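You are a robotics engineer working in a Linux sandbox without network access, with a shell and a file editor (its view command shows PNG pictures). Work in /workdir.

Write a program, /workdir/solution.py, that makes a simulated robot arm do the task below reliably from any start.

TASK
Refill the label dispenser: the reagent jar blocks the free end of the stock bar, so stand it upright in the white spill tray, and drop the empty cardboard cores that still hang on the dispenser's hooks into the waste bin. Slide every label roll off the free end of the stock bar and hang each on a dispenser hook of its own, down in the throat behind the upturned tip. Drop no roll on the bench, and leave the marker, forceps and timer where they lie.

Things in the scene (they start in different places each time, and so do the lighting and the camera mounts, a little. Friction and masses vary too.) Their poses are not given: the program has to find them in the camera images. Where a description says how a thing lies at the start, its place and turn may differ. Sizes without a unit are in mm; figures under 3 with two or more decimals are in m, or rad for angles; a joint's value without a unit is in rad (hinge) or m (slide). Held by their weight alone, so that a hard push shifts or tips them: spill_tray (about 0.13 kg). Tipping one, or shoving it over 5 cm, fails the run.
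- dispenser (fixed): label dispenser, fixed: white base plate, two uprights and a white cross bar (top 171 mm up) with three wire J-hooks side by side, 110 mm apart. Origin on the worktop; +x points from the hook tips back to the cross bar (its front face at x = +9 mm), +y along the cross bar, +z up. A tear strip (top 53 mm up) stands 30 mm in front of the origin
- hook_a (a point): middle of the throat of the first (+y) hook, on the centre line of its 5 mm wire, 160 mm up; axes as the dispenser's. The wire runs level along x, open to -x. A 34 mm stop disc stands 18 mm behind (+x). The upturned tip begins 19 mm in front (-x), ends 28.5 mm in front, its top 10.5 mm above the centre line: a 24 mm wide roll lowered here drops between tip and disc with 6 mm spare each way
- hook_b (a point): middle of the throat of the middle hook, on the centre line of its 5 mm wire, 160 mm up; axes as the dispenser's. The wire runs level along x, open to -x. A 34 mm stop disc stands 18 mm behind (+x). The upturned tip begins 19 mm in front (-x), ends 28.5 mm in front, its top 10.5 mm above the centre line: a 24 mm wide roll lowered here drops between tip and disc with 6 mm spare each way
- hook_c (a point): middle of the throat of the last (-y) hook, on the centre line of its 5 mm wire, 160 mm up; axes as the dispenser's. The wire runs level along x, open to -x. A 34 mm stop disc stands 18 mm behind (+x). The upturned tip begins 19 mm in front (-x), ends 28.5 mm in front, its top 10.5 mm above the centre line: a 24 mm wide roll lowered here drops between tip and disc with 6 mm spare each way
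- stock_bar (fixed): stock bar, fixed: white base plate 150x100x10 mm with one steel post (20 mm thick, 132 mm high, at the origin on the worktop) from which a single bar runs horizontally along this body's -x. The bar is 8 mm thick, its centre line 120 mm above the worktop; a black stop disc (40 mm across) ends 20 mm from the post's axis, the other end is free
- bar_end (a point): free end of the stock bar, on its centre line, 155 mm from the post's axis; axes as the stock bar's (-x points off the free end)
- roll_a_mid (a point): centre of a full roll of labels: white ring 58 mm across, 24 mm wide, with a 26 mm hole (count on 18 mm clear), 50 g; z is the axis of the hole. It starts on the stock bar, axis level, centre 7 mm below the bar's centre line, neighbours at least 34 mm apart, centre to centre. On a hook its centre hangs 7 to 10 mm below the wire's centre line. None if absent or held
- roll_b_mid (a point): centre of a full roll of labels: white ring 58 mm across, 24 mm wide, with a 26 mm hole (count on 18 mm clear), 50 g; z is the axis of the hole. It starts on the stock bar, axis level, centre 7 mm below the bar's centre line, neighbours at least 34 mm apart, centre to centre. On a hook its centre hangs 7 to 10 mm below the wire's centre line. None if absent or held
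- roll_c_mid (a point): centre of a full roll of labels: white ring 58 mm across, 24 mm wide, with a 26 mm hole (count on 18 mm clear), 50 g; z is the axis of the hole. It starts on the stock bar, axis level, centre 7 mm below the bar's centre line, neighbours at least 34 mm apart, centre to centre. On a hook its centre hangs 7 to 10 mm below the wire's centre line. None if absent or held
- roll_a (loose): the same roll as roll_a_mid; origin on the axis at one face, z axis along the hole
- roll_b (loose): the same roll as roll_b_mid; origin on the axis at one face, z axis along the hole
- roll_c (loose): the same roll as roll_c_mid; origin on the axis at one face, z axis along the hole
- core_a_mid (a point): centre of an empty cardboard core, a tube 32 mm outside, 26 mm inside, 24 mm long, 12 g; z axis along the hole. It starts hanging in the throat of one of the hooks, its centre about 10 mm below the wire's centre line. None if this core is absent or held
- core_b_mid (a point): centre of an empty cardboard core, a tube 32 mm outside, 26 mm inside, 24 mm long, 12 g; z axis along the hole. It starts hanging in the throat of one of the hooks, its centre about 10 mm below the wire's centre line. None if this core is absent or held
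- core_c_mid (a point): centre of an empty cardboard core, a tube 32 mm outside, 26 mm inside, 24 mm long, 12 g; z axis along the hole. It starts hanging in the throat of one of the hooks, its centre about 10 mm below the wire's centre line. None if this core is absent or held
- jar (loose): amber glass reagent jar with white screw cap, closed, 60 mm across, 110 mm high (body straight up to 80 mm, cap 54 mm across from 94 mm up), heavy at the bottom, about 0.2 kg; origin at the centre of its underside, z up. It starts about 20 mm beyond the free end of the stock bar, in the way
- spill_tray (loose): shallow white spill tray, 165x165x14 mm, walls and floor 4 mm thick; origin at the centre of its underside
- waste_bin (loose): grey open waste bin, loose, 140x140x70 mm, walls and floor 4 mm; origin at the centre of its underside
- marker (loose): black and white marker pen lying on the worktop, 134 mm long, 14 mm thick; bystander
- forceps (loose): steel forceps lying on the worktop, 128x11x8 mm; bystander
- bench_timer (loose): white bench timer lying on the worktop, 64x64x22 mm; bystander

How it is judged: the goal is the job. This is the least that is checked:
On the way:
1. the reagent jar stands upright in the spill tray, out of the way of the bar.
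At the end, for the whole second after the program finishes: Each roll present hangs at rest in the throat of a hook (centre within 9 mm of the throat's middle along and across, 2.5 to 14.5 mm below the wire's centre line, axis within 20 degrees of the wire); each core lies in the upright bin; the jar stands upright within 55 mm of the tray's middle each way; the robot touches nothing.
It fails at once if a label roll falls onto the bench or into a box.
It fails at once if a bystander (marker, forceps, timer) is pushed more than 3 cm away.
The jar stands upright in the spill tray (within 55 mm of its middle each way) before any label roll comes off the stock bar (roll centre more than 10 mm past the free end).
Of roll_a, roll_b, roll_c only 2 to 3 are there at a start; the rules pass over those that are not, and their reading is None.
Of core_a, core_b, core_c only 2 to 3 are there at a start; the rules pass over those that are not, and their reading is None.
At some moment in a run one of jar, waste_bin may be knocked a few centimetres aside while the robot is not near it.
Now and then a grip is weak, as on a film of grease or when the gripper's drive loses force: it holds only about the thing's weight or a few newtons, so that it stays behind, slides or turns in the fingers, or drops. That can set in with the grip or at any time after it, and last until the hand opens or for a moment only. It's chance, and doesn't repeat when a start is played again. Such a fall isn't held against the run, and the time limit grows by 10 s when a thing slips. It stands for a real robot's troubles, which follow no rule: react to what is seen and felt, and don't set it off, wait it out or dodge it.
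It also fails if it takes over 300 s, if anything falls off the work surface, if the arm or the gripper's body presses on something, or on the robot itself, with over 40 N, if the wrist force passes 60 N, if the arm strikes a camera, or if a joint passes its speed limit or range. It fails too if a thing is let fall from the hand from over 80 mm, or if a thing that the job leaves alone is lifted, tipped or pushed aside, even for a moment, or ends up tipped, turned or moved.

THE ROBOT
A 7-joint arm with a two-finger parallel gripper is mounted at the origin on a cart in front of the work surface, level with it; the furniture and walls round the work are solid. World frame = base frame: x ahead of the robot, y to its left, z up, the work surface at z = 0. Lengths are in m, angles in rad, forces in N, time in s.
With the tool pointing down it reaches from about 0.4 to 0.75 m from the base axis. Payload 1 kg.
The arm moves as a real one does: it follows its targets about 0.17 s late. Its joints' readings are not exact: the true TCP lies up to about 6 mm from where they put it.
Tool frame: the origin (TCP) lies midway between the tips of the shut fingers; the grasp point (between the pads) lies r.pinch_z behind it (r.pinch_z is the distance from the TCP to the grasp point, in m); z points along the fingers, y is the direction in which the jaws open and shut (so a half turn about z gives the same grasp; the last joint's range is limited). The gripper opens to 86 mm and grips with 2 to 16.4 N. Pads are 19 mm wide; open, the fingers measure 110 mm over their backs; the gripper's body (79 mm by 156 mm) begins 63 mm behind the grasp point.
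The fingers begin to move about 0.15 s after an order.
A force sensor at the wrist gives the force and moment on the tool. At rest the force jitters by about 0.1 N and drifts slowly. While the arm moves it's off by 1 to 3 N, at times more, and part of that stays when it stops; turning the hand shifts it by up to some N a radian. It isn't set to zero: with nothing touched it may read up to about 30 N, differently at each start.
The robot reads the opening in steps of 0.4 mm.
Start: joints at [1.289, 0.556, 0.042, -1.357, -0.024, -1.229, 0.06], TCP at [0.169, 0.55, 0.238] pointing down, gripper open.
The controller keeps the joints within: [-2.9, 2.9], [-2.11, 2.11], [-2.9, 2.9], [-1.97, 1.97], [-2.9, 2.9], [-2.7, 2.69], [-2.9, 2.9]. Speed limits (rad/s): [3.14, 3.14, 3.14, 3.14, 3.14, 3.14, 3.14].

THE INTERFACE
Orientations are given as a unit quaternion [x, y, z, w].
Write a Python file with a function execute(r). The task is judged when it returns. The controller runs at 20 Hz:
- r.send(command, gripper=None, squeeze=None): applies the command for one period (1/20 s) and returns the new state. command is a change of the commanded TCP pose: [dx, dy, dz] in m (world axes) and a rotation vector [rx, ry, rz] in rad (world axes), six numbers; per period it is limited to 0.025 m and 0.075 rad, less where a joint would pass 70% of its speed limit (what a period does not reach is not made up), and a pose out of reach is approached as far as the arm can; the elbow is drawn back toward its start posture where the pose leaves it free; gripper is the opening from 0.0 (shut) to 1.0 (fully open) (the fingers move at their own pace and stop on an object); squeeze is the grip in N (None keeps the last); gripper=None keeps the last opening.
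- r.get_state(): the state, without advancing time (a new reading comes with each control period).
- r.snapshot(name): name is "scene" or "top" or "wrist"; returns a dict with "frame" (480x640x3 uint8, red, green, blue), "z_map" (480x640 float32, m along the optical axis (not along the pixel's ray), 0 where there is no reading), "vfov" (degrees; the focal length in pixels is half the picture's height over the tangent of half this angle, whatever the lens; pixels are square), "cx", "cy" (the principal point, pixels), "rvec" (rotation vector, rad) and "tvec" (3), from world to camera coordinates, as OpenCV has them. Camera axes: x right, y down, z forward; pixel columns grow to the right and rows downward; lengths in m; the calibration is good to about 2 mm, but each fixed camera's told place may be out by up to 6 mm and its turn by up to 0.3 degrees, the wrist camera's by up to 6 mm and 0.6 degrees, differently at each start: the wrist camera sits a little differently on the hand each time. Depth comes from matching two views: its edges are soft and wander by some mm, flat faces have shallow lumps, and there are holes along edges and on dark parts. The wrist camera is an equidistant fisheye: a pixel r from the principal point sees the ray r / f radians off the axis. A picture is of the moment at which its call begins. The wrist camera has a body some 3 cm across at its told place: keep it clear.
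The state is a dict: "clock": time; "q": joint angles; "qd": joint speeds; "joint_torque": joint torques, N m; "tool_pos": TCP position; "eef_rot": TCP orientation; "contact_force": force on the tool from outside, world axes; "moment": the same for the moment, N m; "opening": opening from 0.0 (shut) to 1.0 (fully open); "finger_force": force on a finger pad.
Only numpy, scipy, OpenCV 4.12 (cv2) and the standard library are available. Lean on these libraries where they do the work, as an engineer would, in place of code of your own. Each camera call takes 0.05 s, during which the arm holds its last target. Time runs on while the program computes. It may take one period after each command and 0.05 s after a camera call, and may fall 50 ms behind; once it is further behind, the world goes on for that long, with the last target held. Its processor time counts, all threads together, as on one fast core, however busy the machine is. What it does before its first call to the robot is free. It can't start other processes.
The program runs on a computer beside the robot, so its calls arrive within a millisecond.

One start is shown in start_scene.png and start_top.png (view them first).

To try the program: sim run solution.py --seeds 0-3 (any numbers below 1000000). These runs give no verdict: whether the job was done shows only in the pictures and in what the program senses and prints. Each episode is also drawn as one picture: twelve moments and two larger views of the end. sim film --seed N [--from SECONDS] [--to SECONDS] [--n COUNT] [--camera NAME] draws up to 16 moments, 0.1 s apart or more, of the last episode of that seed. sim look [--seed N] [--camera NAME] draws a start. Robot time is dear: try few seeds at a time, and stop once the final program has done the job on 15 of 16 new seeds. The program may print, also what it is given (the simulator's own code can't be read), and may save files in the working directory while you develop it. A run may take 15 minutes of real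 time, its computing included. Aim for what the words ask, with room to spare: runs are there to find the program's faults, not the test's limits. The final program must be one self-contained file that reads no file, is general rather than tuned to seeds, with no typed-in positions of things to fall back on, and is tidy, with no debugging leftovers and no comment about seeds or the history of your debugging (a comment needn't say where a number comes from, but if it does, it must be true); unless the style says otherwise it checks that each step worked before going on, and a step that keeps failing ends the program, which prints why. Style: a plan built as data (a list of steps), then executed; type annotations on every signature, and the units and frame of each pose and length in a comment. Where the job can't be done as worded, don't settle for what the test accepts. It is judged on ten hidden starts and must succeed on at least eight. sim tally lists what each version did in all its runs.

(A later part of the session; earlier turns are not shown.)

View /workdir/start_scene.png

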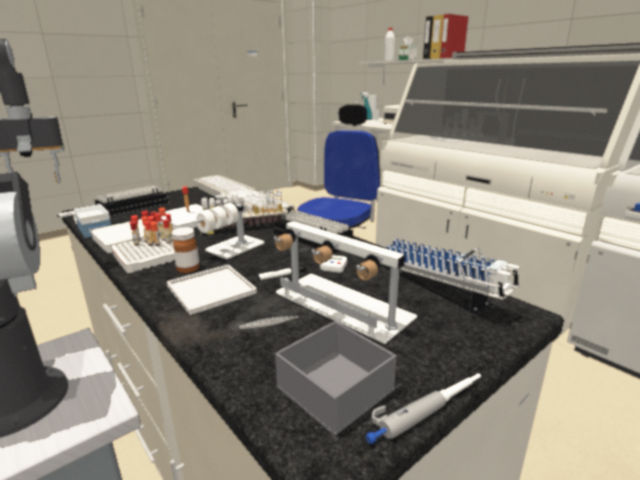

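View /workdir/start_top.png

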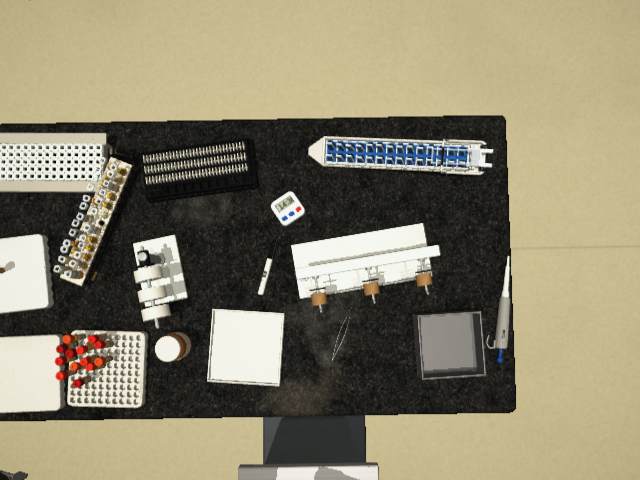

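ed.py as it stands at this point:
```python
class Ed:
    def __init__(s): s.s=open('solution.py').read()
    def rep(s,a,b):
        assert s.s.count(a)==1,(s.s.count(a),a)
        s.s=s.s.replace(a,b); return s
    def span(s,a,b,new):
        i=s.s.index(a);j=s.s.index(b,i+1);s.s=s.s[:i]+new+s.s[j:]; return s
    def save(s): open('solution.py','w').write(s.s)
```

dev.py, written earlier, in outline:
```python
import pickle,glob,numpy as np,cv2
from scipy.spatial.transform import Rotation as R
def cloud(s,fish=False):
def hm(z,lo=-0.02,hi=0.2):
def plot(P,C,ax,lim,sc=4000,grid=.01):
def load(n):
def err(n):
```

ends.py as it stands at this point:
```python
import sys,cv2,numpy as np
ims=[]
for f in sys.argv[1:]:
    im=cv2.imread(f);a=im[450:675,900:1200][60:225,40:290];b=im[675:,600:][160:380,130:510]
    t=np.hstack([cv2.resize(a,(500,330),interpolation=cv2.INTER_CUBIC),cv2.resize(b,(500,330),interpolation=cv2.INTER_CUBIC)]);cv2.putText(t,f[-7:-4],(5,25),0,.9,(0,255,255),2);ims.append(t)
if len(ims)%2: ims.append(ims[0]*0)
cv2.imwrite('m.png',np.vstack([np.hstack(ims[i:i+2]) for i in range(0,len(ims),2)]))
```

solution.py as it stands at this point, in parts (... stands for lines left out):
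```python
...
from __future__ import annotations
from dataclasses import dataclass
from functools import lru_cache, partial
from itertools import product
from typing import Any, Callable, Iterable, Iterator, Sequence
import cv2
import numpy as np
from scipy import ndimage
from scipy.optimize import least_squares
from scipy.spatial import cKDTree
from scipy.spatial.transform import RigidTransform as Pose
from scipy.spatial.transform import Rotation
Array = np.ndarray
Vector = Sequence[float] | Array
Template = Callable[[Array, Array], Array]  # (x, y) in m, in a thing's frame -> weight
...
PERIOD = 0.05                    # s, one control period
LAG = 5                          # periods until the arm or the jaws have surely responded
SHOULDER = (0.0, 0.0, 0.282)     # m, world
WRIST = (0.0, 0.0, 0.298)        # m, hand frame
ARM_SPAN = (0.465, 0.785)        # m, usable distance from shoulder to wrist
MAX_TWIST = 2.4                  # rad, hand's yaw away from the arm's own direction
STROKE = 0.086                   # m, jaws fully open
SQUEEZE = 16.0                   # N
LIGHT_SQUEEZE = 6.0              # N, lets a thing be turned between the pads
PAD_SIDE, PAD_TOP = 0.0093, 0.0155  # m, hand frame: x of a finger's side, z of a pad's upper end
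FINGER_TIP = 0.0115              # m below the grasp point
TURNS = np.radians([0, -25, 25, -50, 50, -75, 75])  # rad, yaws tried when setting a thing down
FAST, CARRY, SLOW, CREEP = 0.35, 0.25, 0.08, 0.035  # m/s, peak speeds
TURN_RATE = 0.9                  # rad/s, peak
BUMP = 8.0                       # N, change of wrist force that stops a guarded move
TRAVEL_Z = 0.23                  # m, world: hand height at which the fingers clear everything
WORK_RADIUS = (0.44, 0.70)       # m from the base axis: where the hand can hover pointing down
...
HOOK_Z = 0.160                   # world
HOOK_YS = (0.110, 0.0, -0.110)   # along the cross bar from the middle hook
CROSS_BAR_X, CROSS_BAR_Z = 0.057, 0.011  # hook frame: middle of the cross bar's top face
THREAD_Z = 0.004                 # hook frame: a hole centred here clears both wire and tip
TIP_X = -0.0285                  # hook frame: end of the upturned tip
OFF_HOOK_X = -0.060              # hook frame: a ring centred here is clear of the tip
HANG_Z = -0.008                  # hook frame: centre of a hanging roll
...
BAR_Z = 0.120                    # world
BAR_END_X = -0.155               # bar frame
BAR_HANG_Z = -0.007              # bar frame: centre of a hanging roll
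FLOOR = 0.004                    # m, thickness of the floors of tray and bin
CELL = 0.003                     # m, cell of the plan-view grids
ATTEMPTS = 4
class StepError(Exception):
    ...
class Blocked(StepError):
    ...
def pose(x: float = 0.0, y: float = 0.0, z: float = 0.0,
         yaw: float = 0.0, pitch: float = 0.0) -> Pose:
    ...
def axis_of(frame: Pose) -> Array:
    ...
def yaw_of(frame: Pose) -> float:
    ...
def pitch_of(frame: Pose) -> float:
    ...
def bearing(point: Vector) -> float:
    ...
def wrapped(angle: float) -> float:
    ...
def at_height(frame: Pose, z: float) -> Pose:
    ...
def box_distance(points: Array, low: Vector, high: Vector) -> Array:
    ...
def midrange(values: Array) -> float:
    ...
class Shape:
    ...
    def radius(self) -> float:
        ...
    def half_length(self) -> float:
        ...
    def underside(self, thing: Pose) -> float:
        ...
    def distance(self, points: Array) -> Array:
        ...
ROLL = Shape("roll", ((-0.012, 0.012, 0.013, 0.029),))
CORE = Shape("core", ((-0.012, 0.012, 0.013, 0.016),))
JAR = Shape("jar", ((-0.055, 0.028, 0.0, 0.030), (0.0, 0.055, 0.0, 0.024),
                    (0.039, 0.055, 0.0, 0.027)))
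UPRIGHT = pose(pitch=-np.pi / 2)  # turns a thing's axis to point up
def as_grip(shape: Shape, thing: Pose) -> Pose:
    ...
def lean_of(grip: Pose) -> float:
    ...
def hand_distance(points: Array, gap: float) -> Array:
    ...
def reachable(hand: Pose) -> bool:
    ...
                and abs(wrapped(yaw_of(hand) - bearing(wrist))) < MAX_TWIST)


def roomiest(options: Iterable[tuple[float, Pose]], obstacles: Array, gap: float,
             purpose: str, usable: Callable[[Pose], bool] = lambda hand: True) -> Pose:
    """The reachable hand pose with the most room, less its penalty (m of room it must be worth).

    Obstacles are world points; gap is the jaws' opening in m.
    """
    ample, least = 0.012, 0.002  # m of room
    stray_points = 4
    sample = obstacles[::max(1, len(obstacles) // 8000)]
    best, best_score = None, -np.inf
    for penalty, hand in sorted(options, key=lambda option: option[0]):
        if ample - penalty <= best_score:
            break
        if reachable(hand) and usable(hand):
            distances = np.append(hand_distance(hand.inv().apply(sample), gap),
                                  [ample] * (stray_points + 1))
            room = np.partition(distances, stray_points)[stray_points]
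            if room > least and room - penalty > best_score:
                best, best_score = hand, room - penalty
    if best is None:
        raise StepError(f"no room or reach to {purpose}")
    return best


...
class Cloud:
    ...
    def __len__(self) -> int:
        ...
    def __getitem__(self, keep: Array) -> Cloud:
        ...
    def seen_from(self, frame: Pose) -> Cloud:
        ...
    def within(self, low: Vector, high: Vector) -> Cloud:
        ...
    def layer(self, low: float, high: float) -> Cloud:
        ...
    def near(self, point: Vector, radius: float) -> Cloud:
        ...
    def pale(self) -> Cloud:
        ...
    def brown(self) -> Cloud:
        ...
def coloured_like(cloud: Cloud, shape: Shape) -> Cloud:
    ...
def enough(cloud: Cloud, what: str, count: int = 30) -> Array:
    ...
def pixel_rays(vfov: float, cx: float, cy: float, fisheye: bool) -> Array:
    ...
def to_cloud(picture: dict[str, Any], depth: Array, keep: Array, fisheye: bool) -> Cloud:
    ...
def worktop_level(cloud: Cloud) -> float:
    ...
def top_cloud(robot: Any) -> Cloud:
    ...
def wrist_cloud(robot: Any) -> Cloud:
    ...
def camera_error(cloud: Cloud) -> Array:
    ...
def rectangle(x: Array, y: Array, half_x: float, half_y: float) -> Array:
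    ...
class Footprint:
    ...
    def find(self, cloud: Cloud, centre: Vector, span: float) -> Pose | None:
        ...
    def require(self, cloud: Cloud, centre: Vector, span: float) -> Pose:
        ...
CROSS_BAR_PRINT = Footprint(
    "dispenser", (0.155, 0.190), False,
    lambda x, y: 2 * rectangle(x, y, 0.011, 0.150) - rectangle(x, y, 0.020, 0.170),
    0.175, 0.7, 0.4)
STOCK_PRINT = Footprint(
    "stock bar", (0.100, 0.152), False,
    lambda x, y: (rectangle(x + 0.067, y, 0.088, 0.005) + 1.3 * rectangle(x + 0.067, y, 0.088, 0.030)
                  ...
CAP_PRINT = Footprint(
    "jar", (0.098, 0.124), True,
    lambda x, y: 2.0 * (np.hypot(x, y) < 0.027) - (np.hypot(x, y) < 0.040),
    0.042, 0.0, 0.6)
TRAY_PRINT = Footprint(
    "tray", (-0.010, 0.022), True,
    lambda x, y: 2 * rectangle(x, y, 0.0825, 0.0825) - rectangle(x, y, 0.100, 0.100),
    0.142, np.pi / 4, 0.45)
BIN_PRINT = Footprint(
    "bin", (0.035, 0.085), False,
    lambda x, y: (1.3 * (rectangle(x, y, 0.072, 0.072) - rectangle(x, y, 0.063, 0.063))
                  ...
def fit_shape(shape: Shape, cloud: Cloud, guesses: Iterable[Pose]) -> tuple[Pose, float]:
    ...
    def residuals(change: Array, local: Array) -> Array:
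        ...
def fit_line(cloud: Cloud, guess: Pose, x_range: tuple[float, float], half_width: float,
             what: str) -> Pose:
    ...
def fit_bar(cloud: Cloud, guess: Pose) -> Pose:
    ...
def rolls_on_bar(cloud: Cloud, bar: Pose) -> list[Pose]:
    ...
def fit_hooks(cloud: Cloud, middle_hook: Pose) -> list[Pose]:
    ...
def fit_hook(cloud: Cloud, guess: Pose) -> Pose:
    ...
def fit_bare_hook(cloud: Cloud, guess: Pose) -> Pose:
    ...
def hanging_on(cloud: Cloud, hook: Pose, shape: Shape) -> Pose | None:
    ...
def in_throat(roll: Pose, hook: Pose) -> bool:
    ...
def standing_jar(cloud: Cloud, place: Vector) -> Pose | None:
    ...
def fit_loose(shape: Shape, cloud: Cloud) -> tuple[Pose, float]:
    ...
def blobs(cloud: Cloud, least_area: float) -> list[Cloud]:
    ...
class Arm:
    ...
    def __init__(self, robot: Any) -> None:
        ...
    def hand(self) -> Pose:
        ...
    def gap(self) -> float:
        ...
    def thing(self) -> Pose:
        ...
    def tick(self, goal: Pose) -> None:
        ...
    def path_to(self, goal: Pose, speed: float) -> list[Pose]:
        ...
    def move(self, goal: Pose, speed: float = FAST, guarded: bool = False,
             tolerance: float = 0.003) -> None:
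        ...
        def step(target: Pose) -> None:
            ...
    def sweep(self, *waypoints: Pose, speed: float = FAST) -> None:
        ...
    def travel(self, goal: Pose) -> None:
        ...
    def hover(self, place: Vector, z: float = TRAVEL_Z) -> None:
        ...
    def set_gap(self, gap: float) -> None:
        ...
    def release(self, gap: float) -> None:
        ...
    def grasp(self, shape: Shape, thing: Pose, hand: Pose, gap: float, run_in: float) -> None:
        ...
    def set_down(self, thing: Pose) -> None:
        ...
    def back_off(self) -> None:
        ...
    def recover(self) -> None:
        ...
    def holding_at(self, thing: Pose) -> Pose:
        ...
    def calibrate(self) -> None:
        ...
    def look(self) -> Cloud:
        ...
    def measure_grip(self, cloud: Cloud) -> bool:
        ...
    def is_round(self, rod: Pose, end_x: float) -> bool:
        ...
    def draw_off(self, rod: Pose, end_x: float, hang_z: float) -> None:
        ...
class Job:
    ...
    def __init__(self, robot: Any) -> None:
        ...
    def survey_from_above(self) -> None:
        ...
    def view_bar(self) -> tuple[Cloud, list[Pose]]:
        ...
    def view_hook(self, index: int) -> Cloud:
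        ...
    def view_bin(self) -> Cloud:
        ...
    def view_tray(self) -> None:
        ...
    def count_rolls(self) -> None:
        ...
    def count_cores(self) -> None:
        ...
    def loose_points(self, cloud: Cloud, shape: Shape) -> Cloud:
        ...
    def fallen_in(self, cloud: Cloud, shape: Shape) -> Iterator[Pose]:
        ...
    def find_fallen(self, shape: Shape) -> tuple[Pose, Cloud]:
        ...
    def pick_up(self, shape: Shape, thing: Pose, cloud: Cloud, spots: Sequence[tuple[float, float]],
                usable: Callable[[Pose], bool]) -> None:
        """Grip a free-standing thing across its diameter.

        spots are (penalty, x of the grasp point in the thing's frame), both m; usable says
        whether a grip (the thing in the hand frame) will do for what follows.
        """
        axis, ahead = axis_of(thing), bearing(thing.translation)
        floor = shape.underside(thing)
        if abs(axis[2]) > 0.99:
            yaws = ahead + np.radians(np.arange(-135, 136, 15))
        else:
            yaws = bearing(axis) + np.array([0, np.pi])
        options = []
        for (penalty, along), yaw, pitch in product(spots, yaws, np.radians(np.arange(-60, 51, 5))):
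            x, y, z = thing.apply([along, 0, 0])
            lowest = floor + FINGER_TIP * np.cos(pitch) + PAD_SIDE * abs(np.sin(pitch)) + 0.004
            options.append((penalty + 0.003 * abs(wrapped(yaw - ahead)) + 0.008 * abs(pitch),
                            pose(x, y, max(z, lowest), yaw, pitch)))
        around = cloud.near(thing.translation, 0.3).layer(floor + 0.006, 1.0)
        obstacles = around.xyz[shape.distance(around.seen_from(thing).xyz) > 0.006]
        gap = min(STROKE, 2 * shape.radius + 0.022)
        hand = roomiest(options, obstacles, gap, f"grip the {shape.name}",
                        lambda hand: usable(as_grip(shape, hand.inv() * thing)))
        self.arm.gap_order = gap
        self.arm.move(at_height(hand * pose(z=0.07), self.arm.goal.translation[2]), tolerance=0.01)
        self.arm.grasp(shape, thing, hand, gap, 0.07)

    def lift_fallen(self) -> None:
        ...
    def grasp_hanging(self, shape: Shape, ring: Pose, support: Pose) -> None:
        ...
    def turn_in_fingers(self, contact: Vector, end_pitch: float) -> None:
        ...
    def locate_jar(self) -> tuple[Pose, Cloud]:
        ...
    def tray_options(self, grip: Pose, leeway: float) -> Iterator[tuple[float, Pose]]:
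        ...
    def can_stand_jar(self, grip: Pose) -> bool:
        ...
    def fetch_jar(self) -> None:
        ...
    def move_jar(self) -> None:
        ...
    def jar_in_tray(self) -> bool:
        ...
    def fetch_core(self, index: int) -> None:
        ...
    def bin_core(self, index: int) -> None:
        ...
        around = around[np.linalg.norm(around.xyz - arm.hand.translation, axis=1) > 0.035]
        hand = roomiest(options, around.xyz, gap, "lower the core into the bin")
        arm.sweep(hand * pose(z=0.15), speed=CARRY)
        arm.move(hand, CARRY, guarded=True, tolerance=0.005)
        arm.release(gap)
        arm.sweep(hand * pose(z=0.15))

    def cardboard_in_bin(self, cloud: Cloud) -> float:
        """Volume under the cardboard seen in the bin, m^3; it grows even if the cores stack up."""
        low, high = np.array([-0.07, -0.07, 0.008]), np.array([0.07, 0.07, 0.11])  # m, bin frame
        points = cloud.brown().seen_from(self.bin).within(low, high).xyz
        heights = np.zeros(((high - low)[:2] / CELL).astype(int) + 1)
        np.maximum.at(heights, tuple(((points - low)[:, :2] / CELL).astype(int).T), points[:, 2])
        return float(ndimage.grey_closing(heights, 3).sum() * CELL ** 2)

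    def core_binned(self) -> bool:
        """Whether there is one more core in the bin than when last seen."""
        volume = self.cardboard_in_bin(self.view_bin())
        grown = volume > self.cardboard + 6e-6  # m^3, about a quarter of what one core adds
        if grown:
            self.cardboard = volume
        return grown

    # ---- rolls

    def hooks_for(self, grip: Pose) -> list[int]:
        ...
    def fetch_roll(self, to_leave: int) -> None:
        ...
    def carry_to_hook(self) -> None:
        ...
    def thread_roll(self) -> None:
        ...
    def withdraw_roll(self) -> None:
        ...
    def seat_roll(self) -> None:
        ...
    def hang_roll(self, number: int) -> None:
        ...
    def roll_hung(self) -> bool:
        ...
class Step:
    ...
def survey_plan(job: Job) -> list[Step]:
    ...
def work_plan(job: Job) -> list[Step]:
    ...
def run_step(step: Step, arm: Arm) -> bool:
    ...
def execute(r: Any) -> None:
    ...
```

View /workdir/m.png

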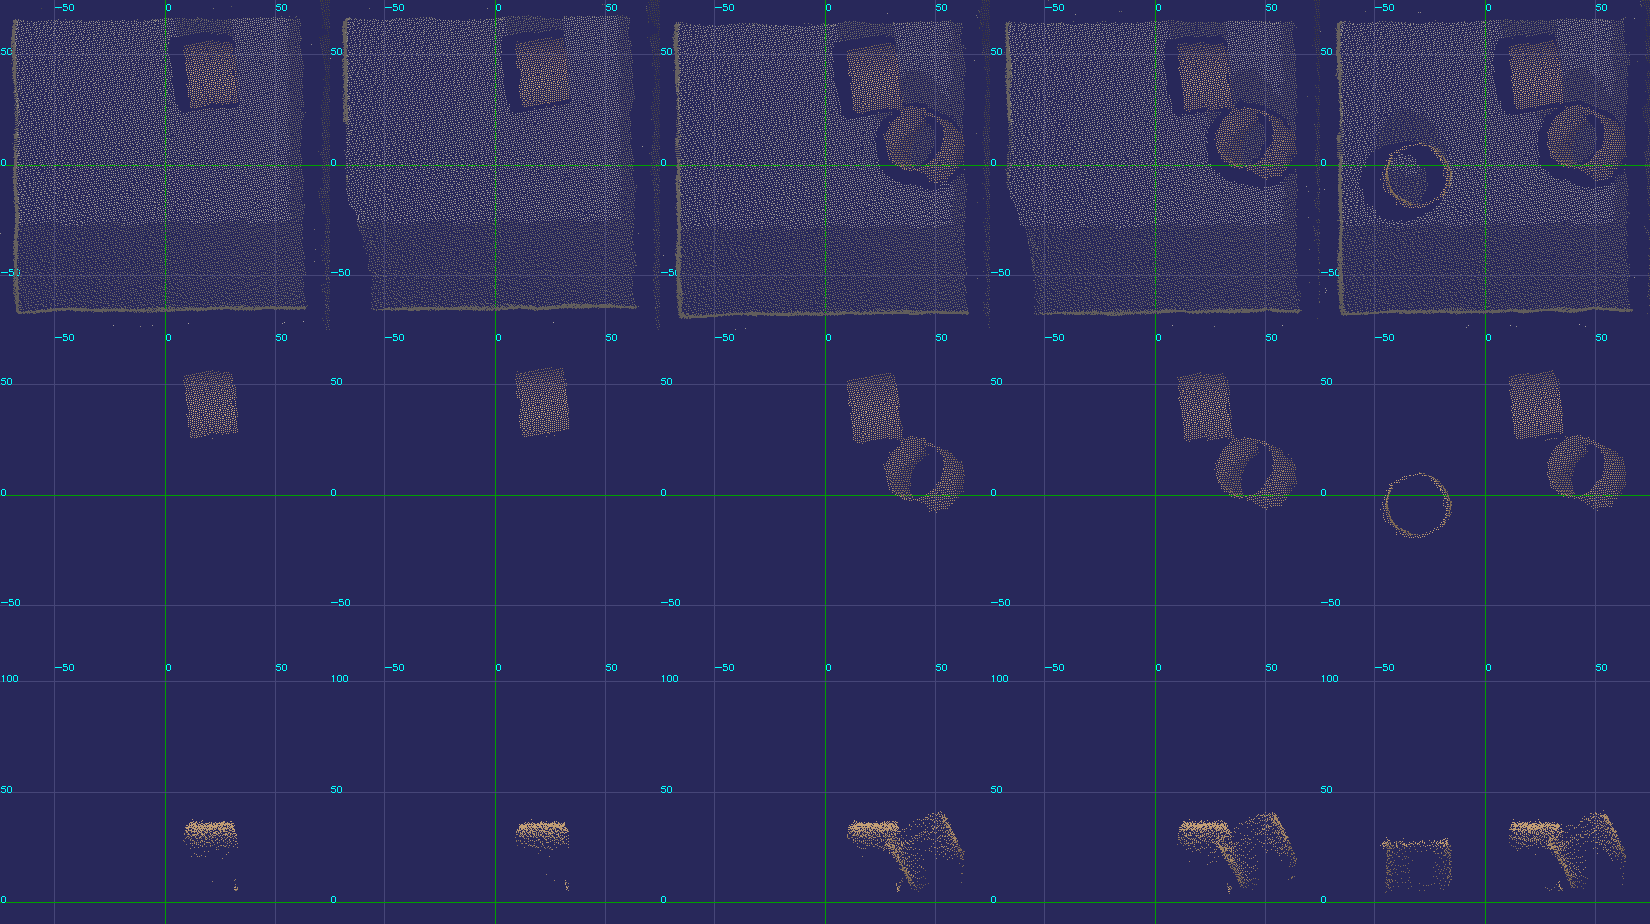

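```bash
cd /workdir; python3 - <<'E'
from ed import Ed
e=Ed()
e.span("    def cardboard_in_bin(","    def core_binned(",'''    def cardboard_in_bin(self, cloud: Cloud) -> float:
        """Volume under the outlines of the cores in the bin, m^3.

        Each core adds about the same, whether it lies, stands on end or sits on another.
        """
        low, high = np.array([-0.07, -0.07, 0.006]), np.array([0.07, 0.07, 0.11])  # m, bin frame
        heights = np.zeros(((high - low)[:2] / CELL).astype(int) + 1)
        for blob in blobs(cloud.brown().seen_from(self.bin).within(low, high), 1e-4):
            cells = ((blob.xyz - low)[:, :2] / CELL).astype(np.int32)
            cv2.fillConvexPoly(heights, cv2.convexHull(cells), FLOOR + 2 * CORE.half_length)
            np.maximum.at(heights, (cells[:, 1], cells[:, 0]), blob.xyz[:, 2])
        return float(heights.sum() * CELL ** 2)

''')
e.rep('''        self.arm.move(at_height(hand * pose(z=0.07), self.arm.goal.translation[2]), tolerance=0.01)
        self.arm.grasp(shape, thing, hand, gap, 0.07)
''','''        run_in = 0.07  # m along the hand's axis
        self.arm.move(at_height(hand * pose(z=run_in), self.arm.goal.translation[2]), tolerance=0.01)
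        if shape is JAR and axis[2] > 0.9:
            self.arm.move(hand * pose(z=run_in))
            now = standing_jar(self.arm.look(), thing.translation)
            if now is not None and np.linalg.norm(now.translation - thing.translation) > 0.008:
                raise StepError("the jar has moved")
        self.arm.grasp(shape, thing, hand, gap, run_in)
''')
e.rep("        if reachable(hand) and usable(hand):\n","        if reachable(hand):\n")
e.rep("if room > least and room - penalty > best_score:","if room > least and room - penalty > best_score and usable(hand):")
e.rep("Obstacles are world points; gap is the jaws' opening in m.","Obstacles are world points; gap is the jaws' opening in m; usable can veto a pose.")
e.save()
E
python3 -c "
from dev import *; import solution as S,types
j=types.SimpleNamespace(bin=S.pose())
for i in range(1,7): print(S.Job.cardboard_in_bin(j,S.Cloud(*pickle.load(open(f'data/bin{i}.pkl','rb'))))*1e6)"
sim run dbg.py --seeds 205,206 | grep "seed\|card\|trouble\|Fin\|Stop\|Error\|stand"
```

```text
0.0
28.947342141843013
27.104841540048138
73.12344228540854
73.60904605560319
100.35784357593766
seed 205: ran (106.74 s, 4.24 s of it while the program computed)
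      15.4 s  trouble in 'stand the jar in the tray': the jar has moved
      34.8 s  done: stand the jar in the tray
          card 0.0 [474.0, -273.0, 0.0, 5.3, -0.0]
          card 24.4 [473.5, -273.5, 0.0, 5.3, -0.0]
          card 25.9 [473.0, -274.0, 0.0, 5.3, -0.0]
          card 65.6 [472.5, -271.5, 0.0, 5.3, -0.0]
    Finished: the dispenser is refilled.
seed 206: ran (111.42 s, 2.57 s of it while the program computed)
      26.0 s  done: stand the jar in the tray
          card 0.0 [438.0, 39.0, 0.0, -5.3, 0.0]
          card 31.2 [437.5, 38.5, 0.0, -5.3, 0.0]
          card 32.0 [437.0, 38.0, 0.0, -5.3, 0.0]
          card 57.6 [439.5, 40.5, 0.0, -5.3, 0.0]
          card 55.1 [439.0, 40.0, 0.0, -5.3, 0.0]
          card 120.8 [402.5, 33.5, 0.0, -5.3, 0.0]
    Finished: the dispenser is refilled.
seed 205 drawn, picture: /workdir/pics/film_60_205.png
seed 206 drawn, picture: /workdir/pics/film_60_206.png
```

```bash
cd /workdir; md5sum solution.py; sim run solution.py --seeds 300-307 > out1.txt; grep -v "done: \|printed\|drawn" out1.txt; python3 ends.py $(grep -o "/workdir/pics/.*png" out1.txt)
```

View /workdir/m.png

```text
748a8871d929d442e46af68a60a358e6  solution.py
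seed 300: ran (104.73 s, 2.83 s of it while the program computed)
  peaks (forces smoothed over 0.04 s; joint_speed as a share of its limit): {'wrist_N': 3.4, 'joint_speed': 0.3}
    Finished: the dispenser is refilled.
seed 301: ran (129.42 s, 3.77 s of it while the program computed)
  peaks (forces smoothed over 0.04 s; joint_speed as a share of its limit): {'wrist_N': 4.22, 'joint_speed': 0.36}
    Finished: the dispenser is refilled.
seed 302: ran (134.25 s, 3.3 s of it while the program computed)
  peaks (forces smoothed over 0.04 s; joint_speed as a share of its limit): {'wrist_N': 12.58, 'joint_speed': 0.32}
    Finished: the dispenser is refilled.
seed 303: ran (125.78 s, 2.43 s of it while the program computed)
  peaks (forces smoothed over 0.04 s; joint_speed as a share of its limit): {'wrist_N': 3.34, 'joint_speed': 0.25}
    Finished: the dispenser is refilled.
seed 304: ran (89.91 s, 2.21 s of it while the program computed)
  peaks (forces smoothed over 0.04 s; joint_speed as a share of its limit): {'wrist_N': 4.45, 'joint_speed': 0.22}
    Finished: the dispenser is refilled.
seed 305: ran (102.83 s, 2.13 s of it while the program computed)
  peaks (forces smoothed over 0.04 s; joint_speed as a share of its limit): {'wrist_N': 4.27, 'joint_speed': 0.23}
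    Finished: the dispenser is refilled.
seed 306: ran (104.77 s, 2.27 s of it while the program computed)
  peaks (forces smoothed over 0.04 s; joint_speed as a share of its limit): {'wrist_N': 4.63, 'joint_speed': 0.33}
    Finished: the dispenser is refilled.
seed 307: ran (131.9 s, 2.5 s of it while the program computed)
  peaks (forces smoothed over 0.04 s; joint_speed as a share of its limit): {'wrist_N': 3.43, 'joint_speed': 0.28}
    Finished: the dispenser is refilled.
8 run
```

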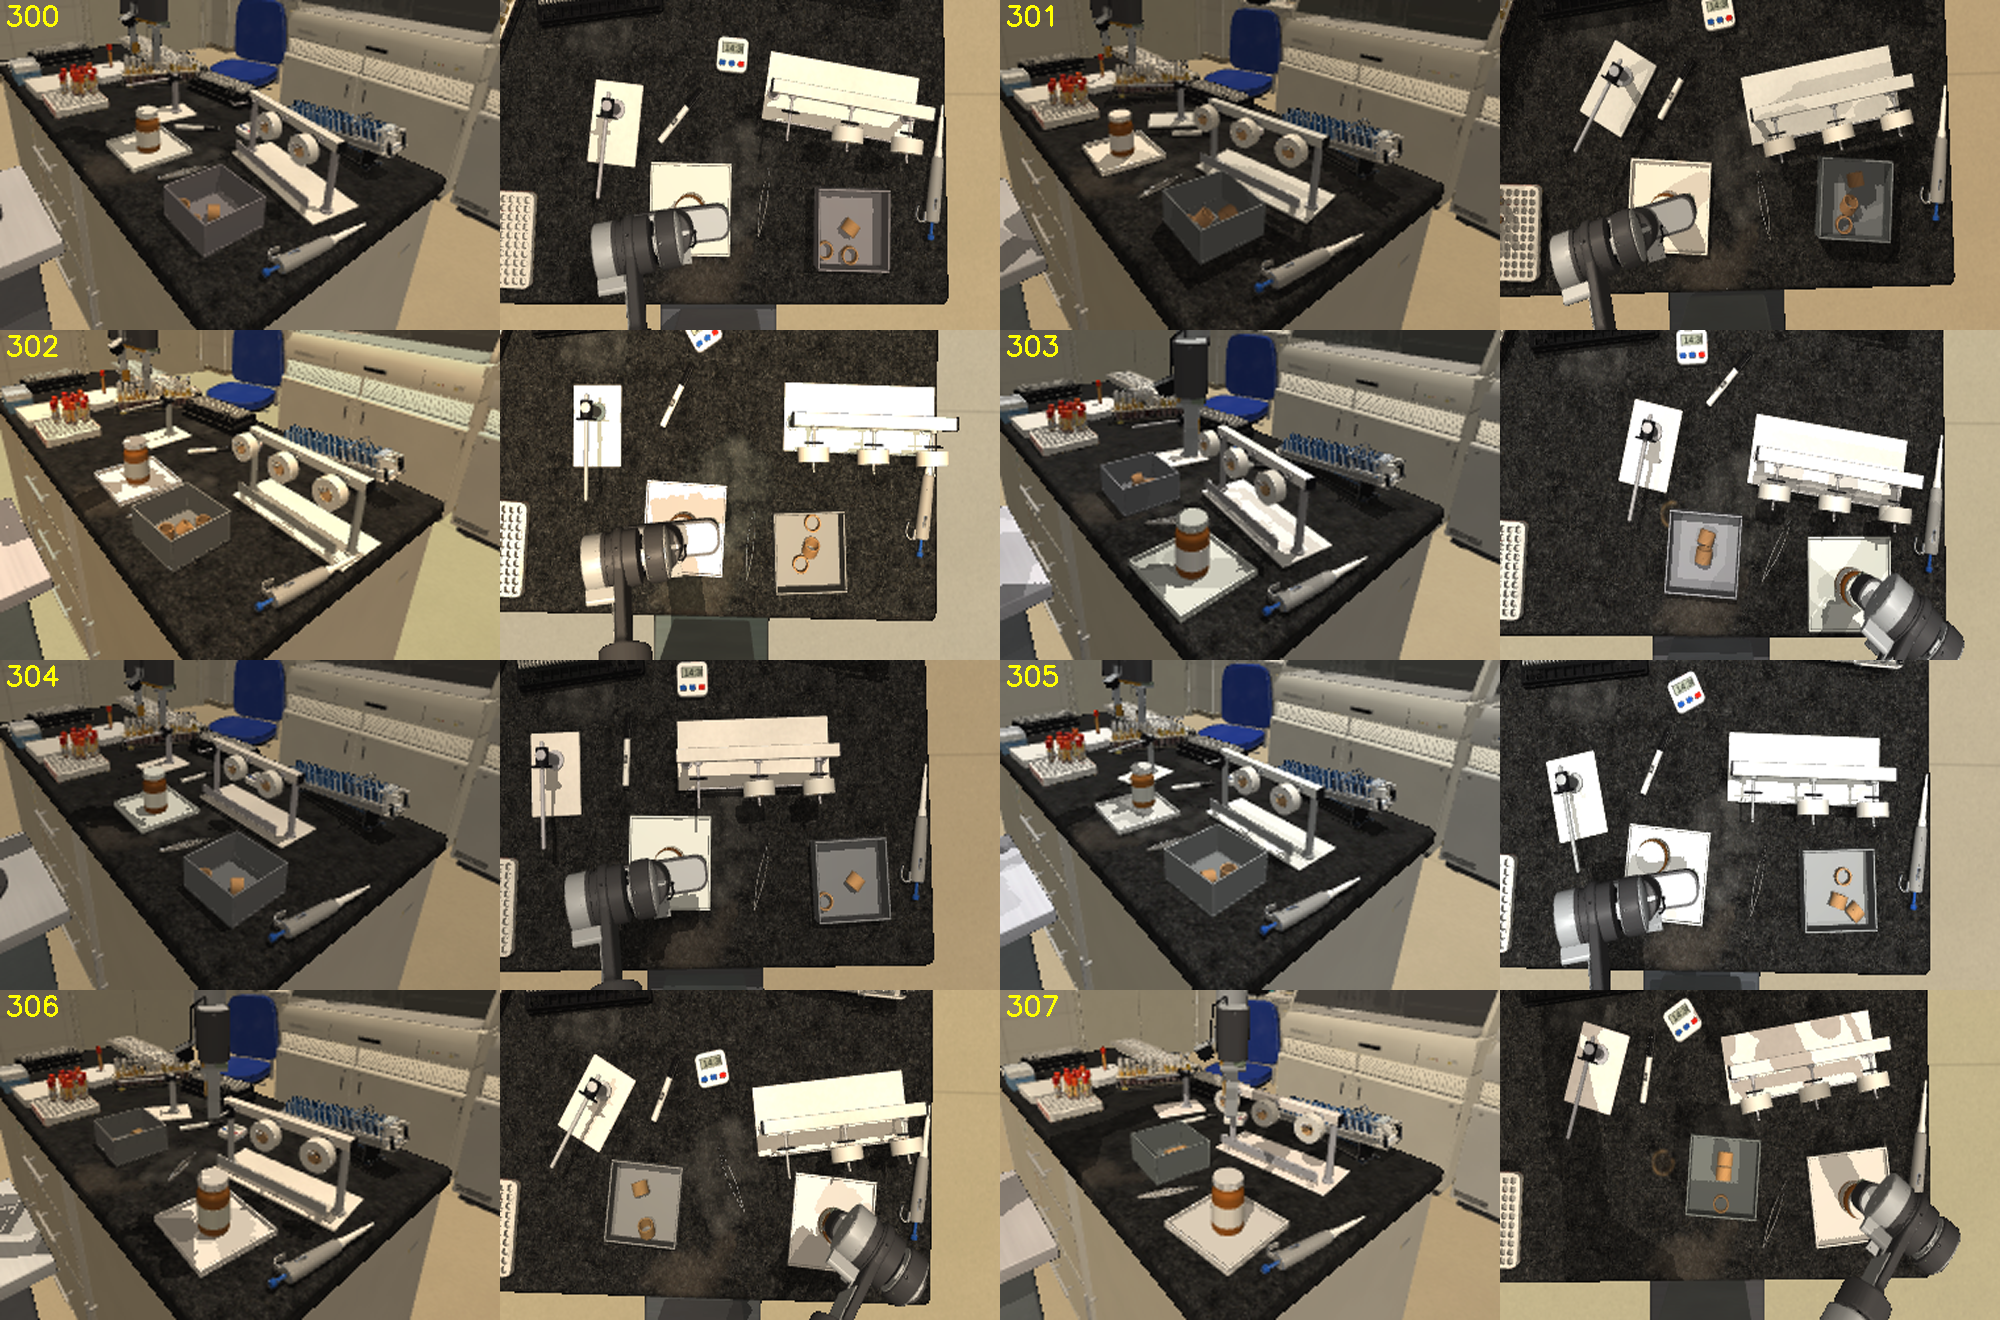

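```bash
cd /workdir; sim run solution.py --seeds 308-315 > out2.txt; grep -v "done: \|printed\|drawn" out2.txt; python3 ends.py $(grep -o "/workdir/pics/.*png" out2.txt); cat out1.txt out2.txt | awk '/^seed.*ran/{s=$2} /done: (bin|hang)/{n[s]=n[s]" "$NF} /still in/{d=$1-p; if(d>6) print s,"jar re-placed",d} /done:/{p=$1} END{for(k in n) print k,n[k]}' | sort
```

View /workdir/m.png

```text
seed 308: ran (93.82 s, 1.57 s of it while the program computed)
  peaks (forces smoothed over 0.04 s; joint_speed as a share of its limit): {'wrist_N': 4.1, 'joint_speed': 0.23}
    Finished: the dispenser is refilled.
seed 309: ran (107.76 s, 2.21 s of it while the program computed)
  peaks (forces smoothed over 0.04 s; joint_speed as a share of its limit): {'wrist_N': 4.35, 'joint_speed': 0.27}
    Finished: the dispenser is refilled.
seed 310: ran (115.93 s, 2.43 s of it while the program computed)
  peaks (forces smoothed over 0.04 s; joint_speed as a share of its limit): {'wrist_N': 3.87, 'joint_speed': 0.24}
    Finished: the dispenser is refilled.
seed 311: ran (99.87 s, 2.12 s of it while the program computed)
  peaks (forces smoothed over 0.04 s; joint_speed as a share of its limit): {'wrist_N': 3.91, 'joint_speed': 0.28}
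    Finished: the dispenser is refilled.
seed 312: ran (119.7 s, 2.3 s of it while the program computed)
  peaks (forces smoothed over 0.04 s; joint_speed as a share of its limit): {'wrist_N': 3.72, 'joint_speed': 0.24}
    Finished: the dispenser is refilled.
seed 313: ran (111.15 s, 2.0 s of it while the program computed)
  peaks (forces smoothed over 0.04 s; joint_speed as a share of its limit): {'wrist_N': 4.35, 'joint_speed': 0.23}
    Finished: the dispenser is refilled.
seed 314: ran (101.27 s, 1.97 s of it while the program computed)
  peaks (forces smoothed over 0.04 s; joint_speed as a share of its limit): {'wrist_N': 4.09, 'joint_speed': 0.26}
    Finished: the dispenser is refilled.
seed 315: ran (110.93 s, 1.98 s of it while the program computed)
  peaks (forces smoothed over 0.04 s; joint_speed as a share of its limit): {'wrist_N': 4.05, 'joint_speed': 0.24}
    Finished: the dispenser is refilled.
8 run
300:  a b c 2 2
301:  a b c 3 3 3
302:  a b c 3 3 3
303:  a b c 3 3 3
304:  a c 2 2
305:  a b c 2 2
306:  a c 2 2
307:  a b c 3 3 3
308:  b c 2 2
309:  a b c 2 2
310:  a b c 2 2
311:  a c 2 2
312:  a b c 3 3 3
313:  b c 3 3 3
314:  a c 2 2
315:  b c 3 3 3
```

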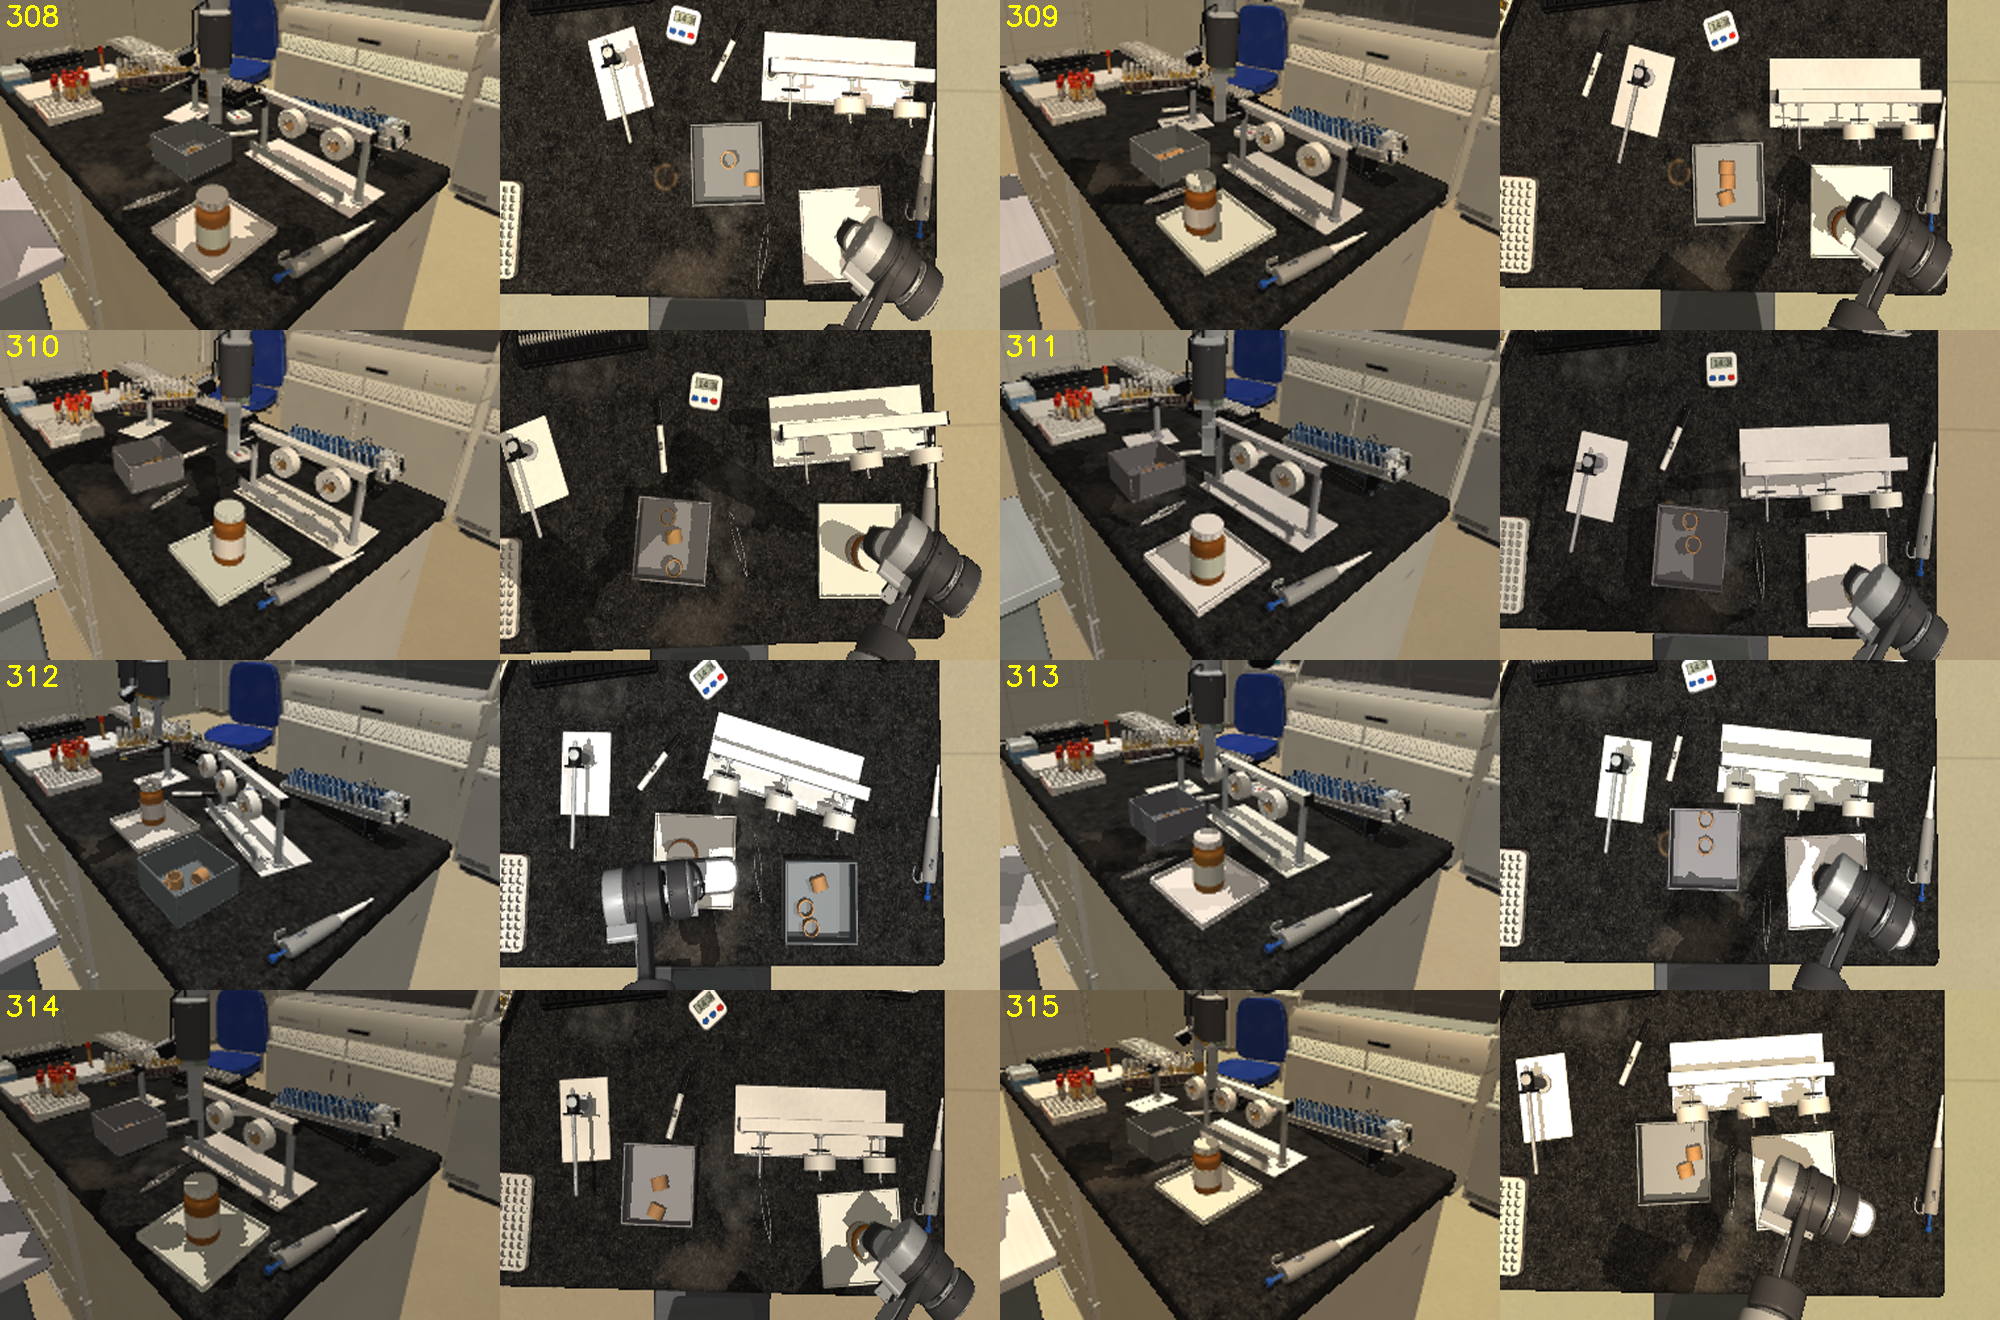

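```bash
cd /workdir; python3 -c "
import cv2,glob,numpy as np
im=cv2.imread(glob.glob('pics/film_*_303.png')[0]);cv2.imwrite('pics/zoom.png',np.hstack([cv2.resize(im[940:1020,845:925],(640,640),interpolation=cv2.INTER_CUBIC),cv2.resize(im[675:,:600],(853,640))]))"; rm -rf data base.py probe.py dev.py dbg.py ed.py ends.py fk.py inj* t1.py m.png m2.png out*.txt __pycache__; md5sum solution.py; ls; sim tally | tail -5
```

View /workdir/pics/zoom.png

```text
748a8871d929d442e46af68a60a358e6  solution.py
pics
solution.py
start_scene.png
start_top.png
version 14, inj2.py: 1 runs, on seeds 3; peak wrist force 9 N, highest fall 3 mm, largest shift of a thing to be left alone 0 mm
version 15, solution.py: 8 runs, on seeds 200-207; peak wrist force 10 N, highest fall 27 mm, largest shift of a thing to be left alone 0 mm
version 16, inj2.py: 1 runs, on seeds 206; peak wrist force 2 N, highest fall 25 mm, largest shift of a thing to be left alone 0 mm
version 17, dbg.py: 2 runs, on seeds 205-206; peak wrist force 5 N, highest fall 26 mm, largest shift of a thing to be left alone 0 mm
version 18, solution.py as it stands: 16 runs, on seeds 300-315; peak wrist force 13 N, highest fall 28 mm, largest shift of a thing to be left alone 0 mm
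```

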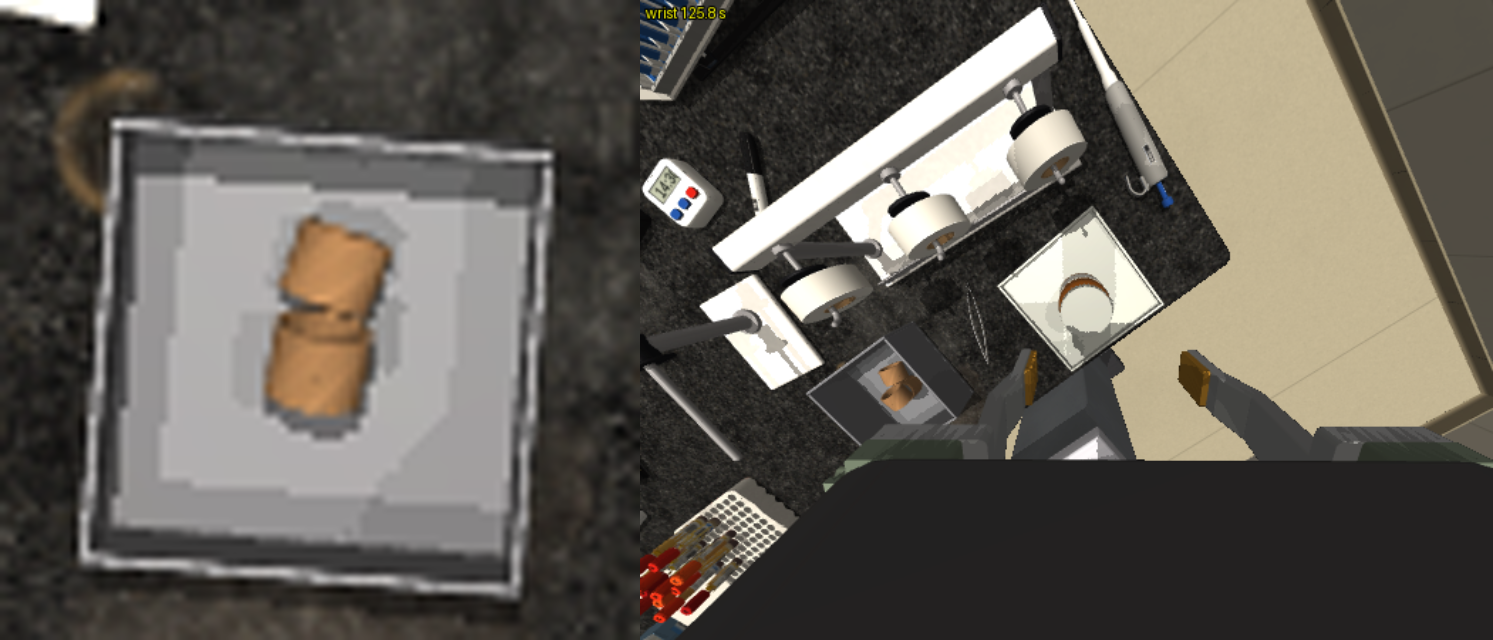

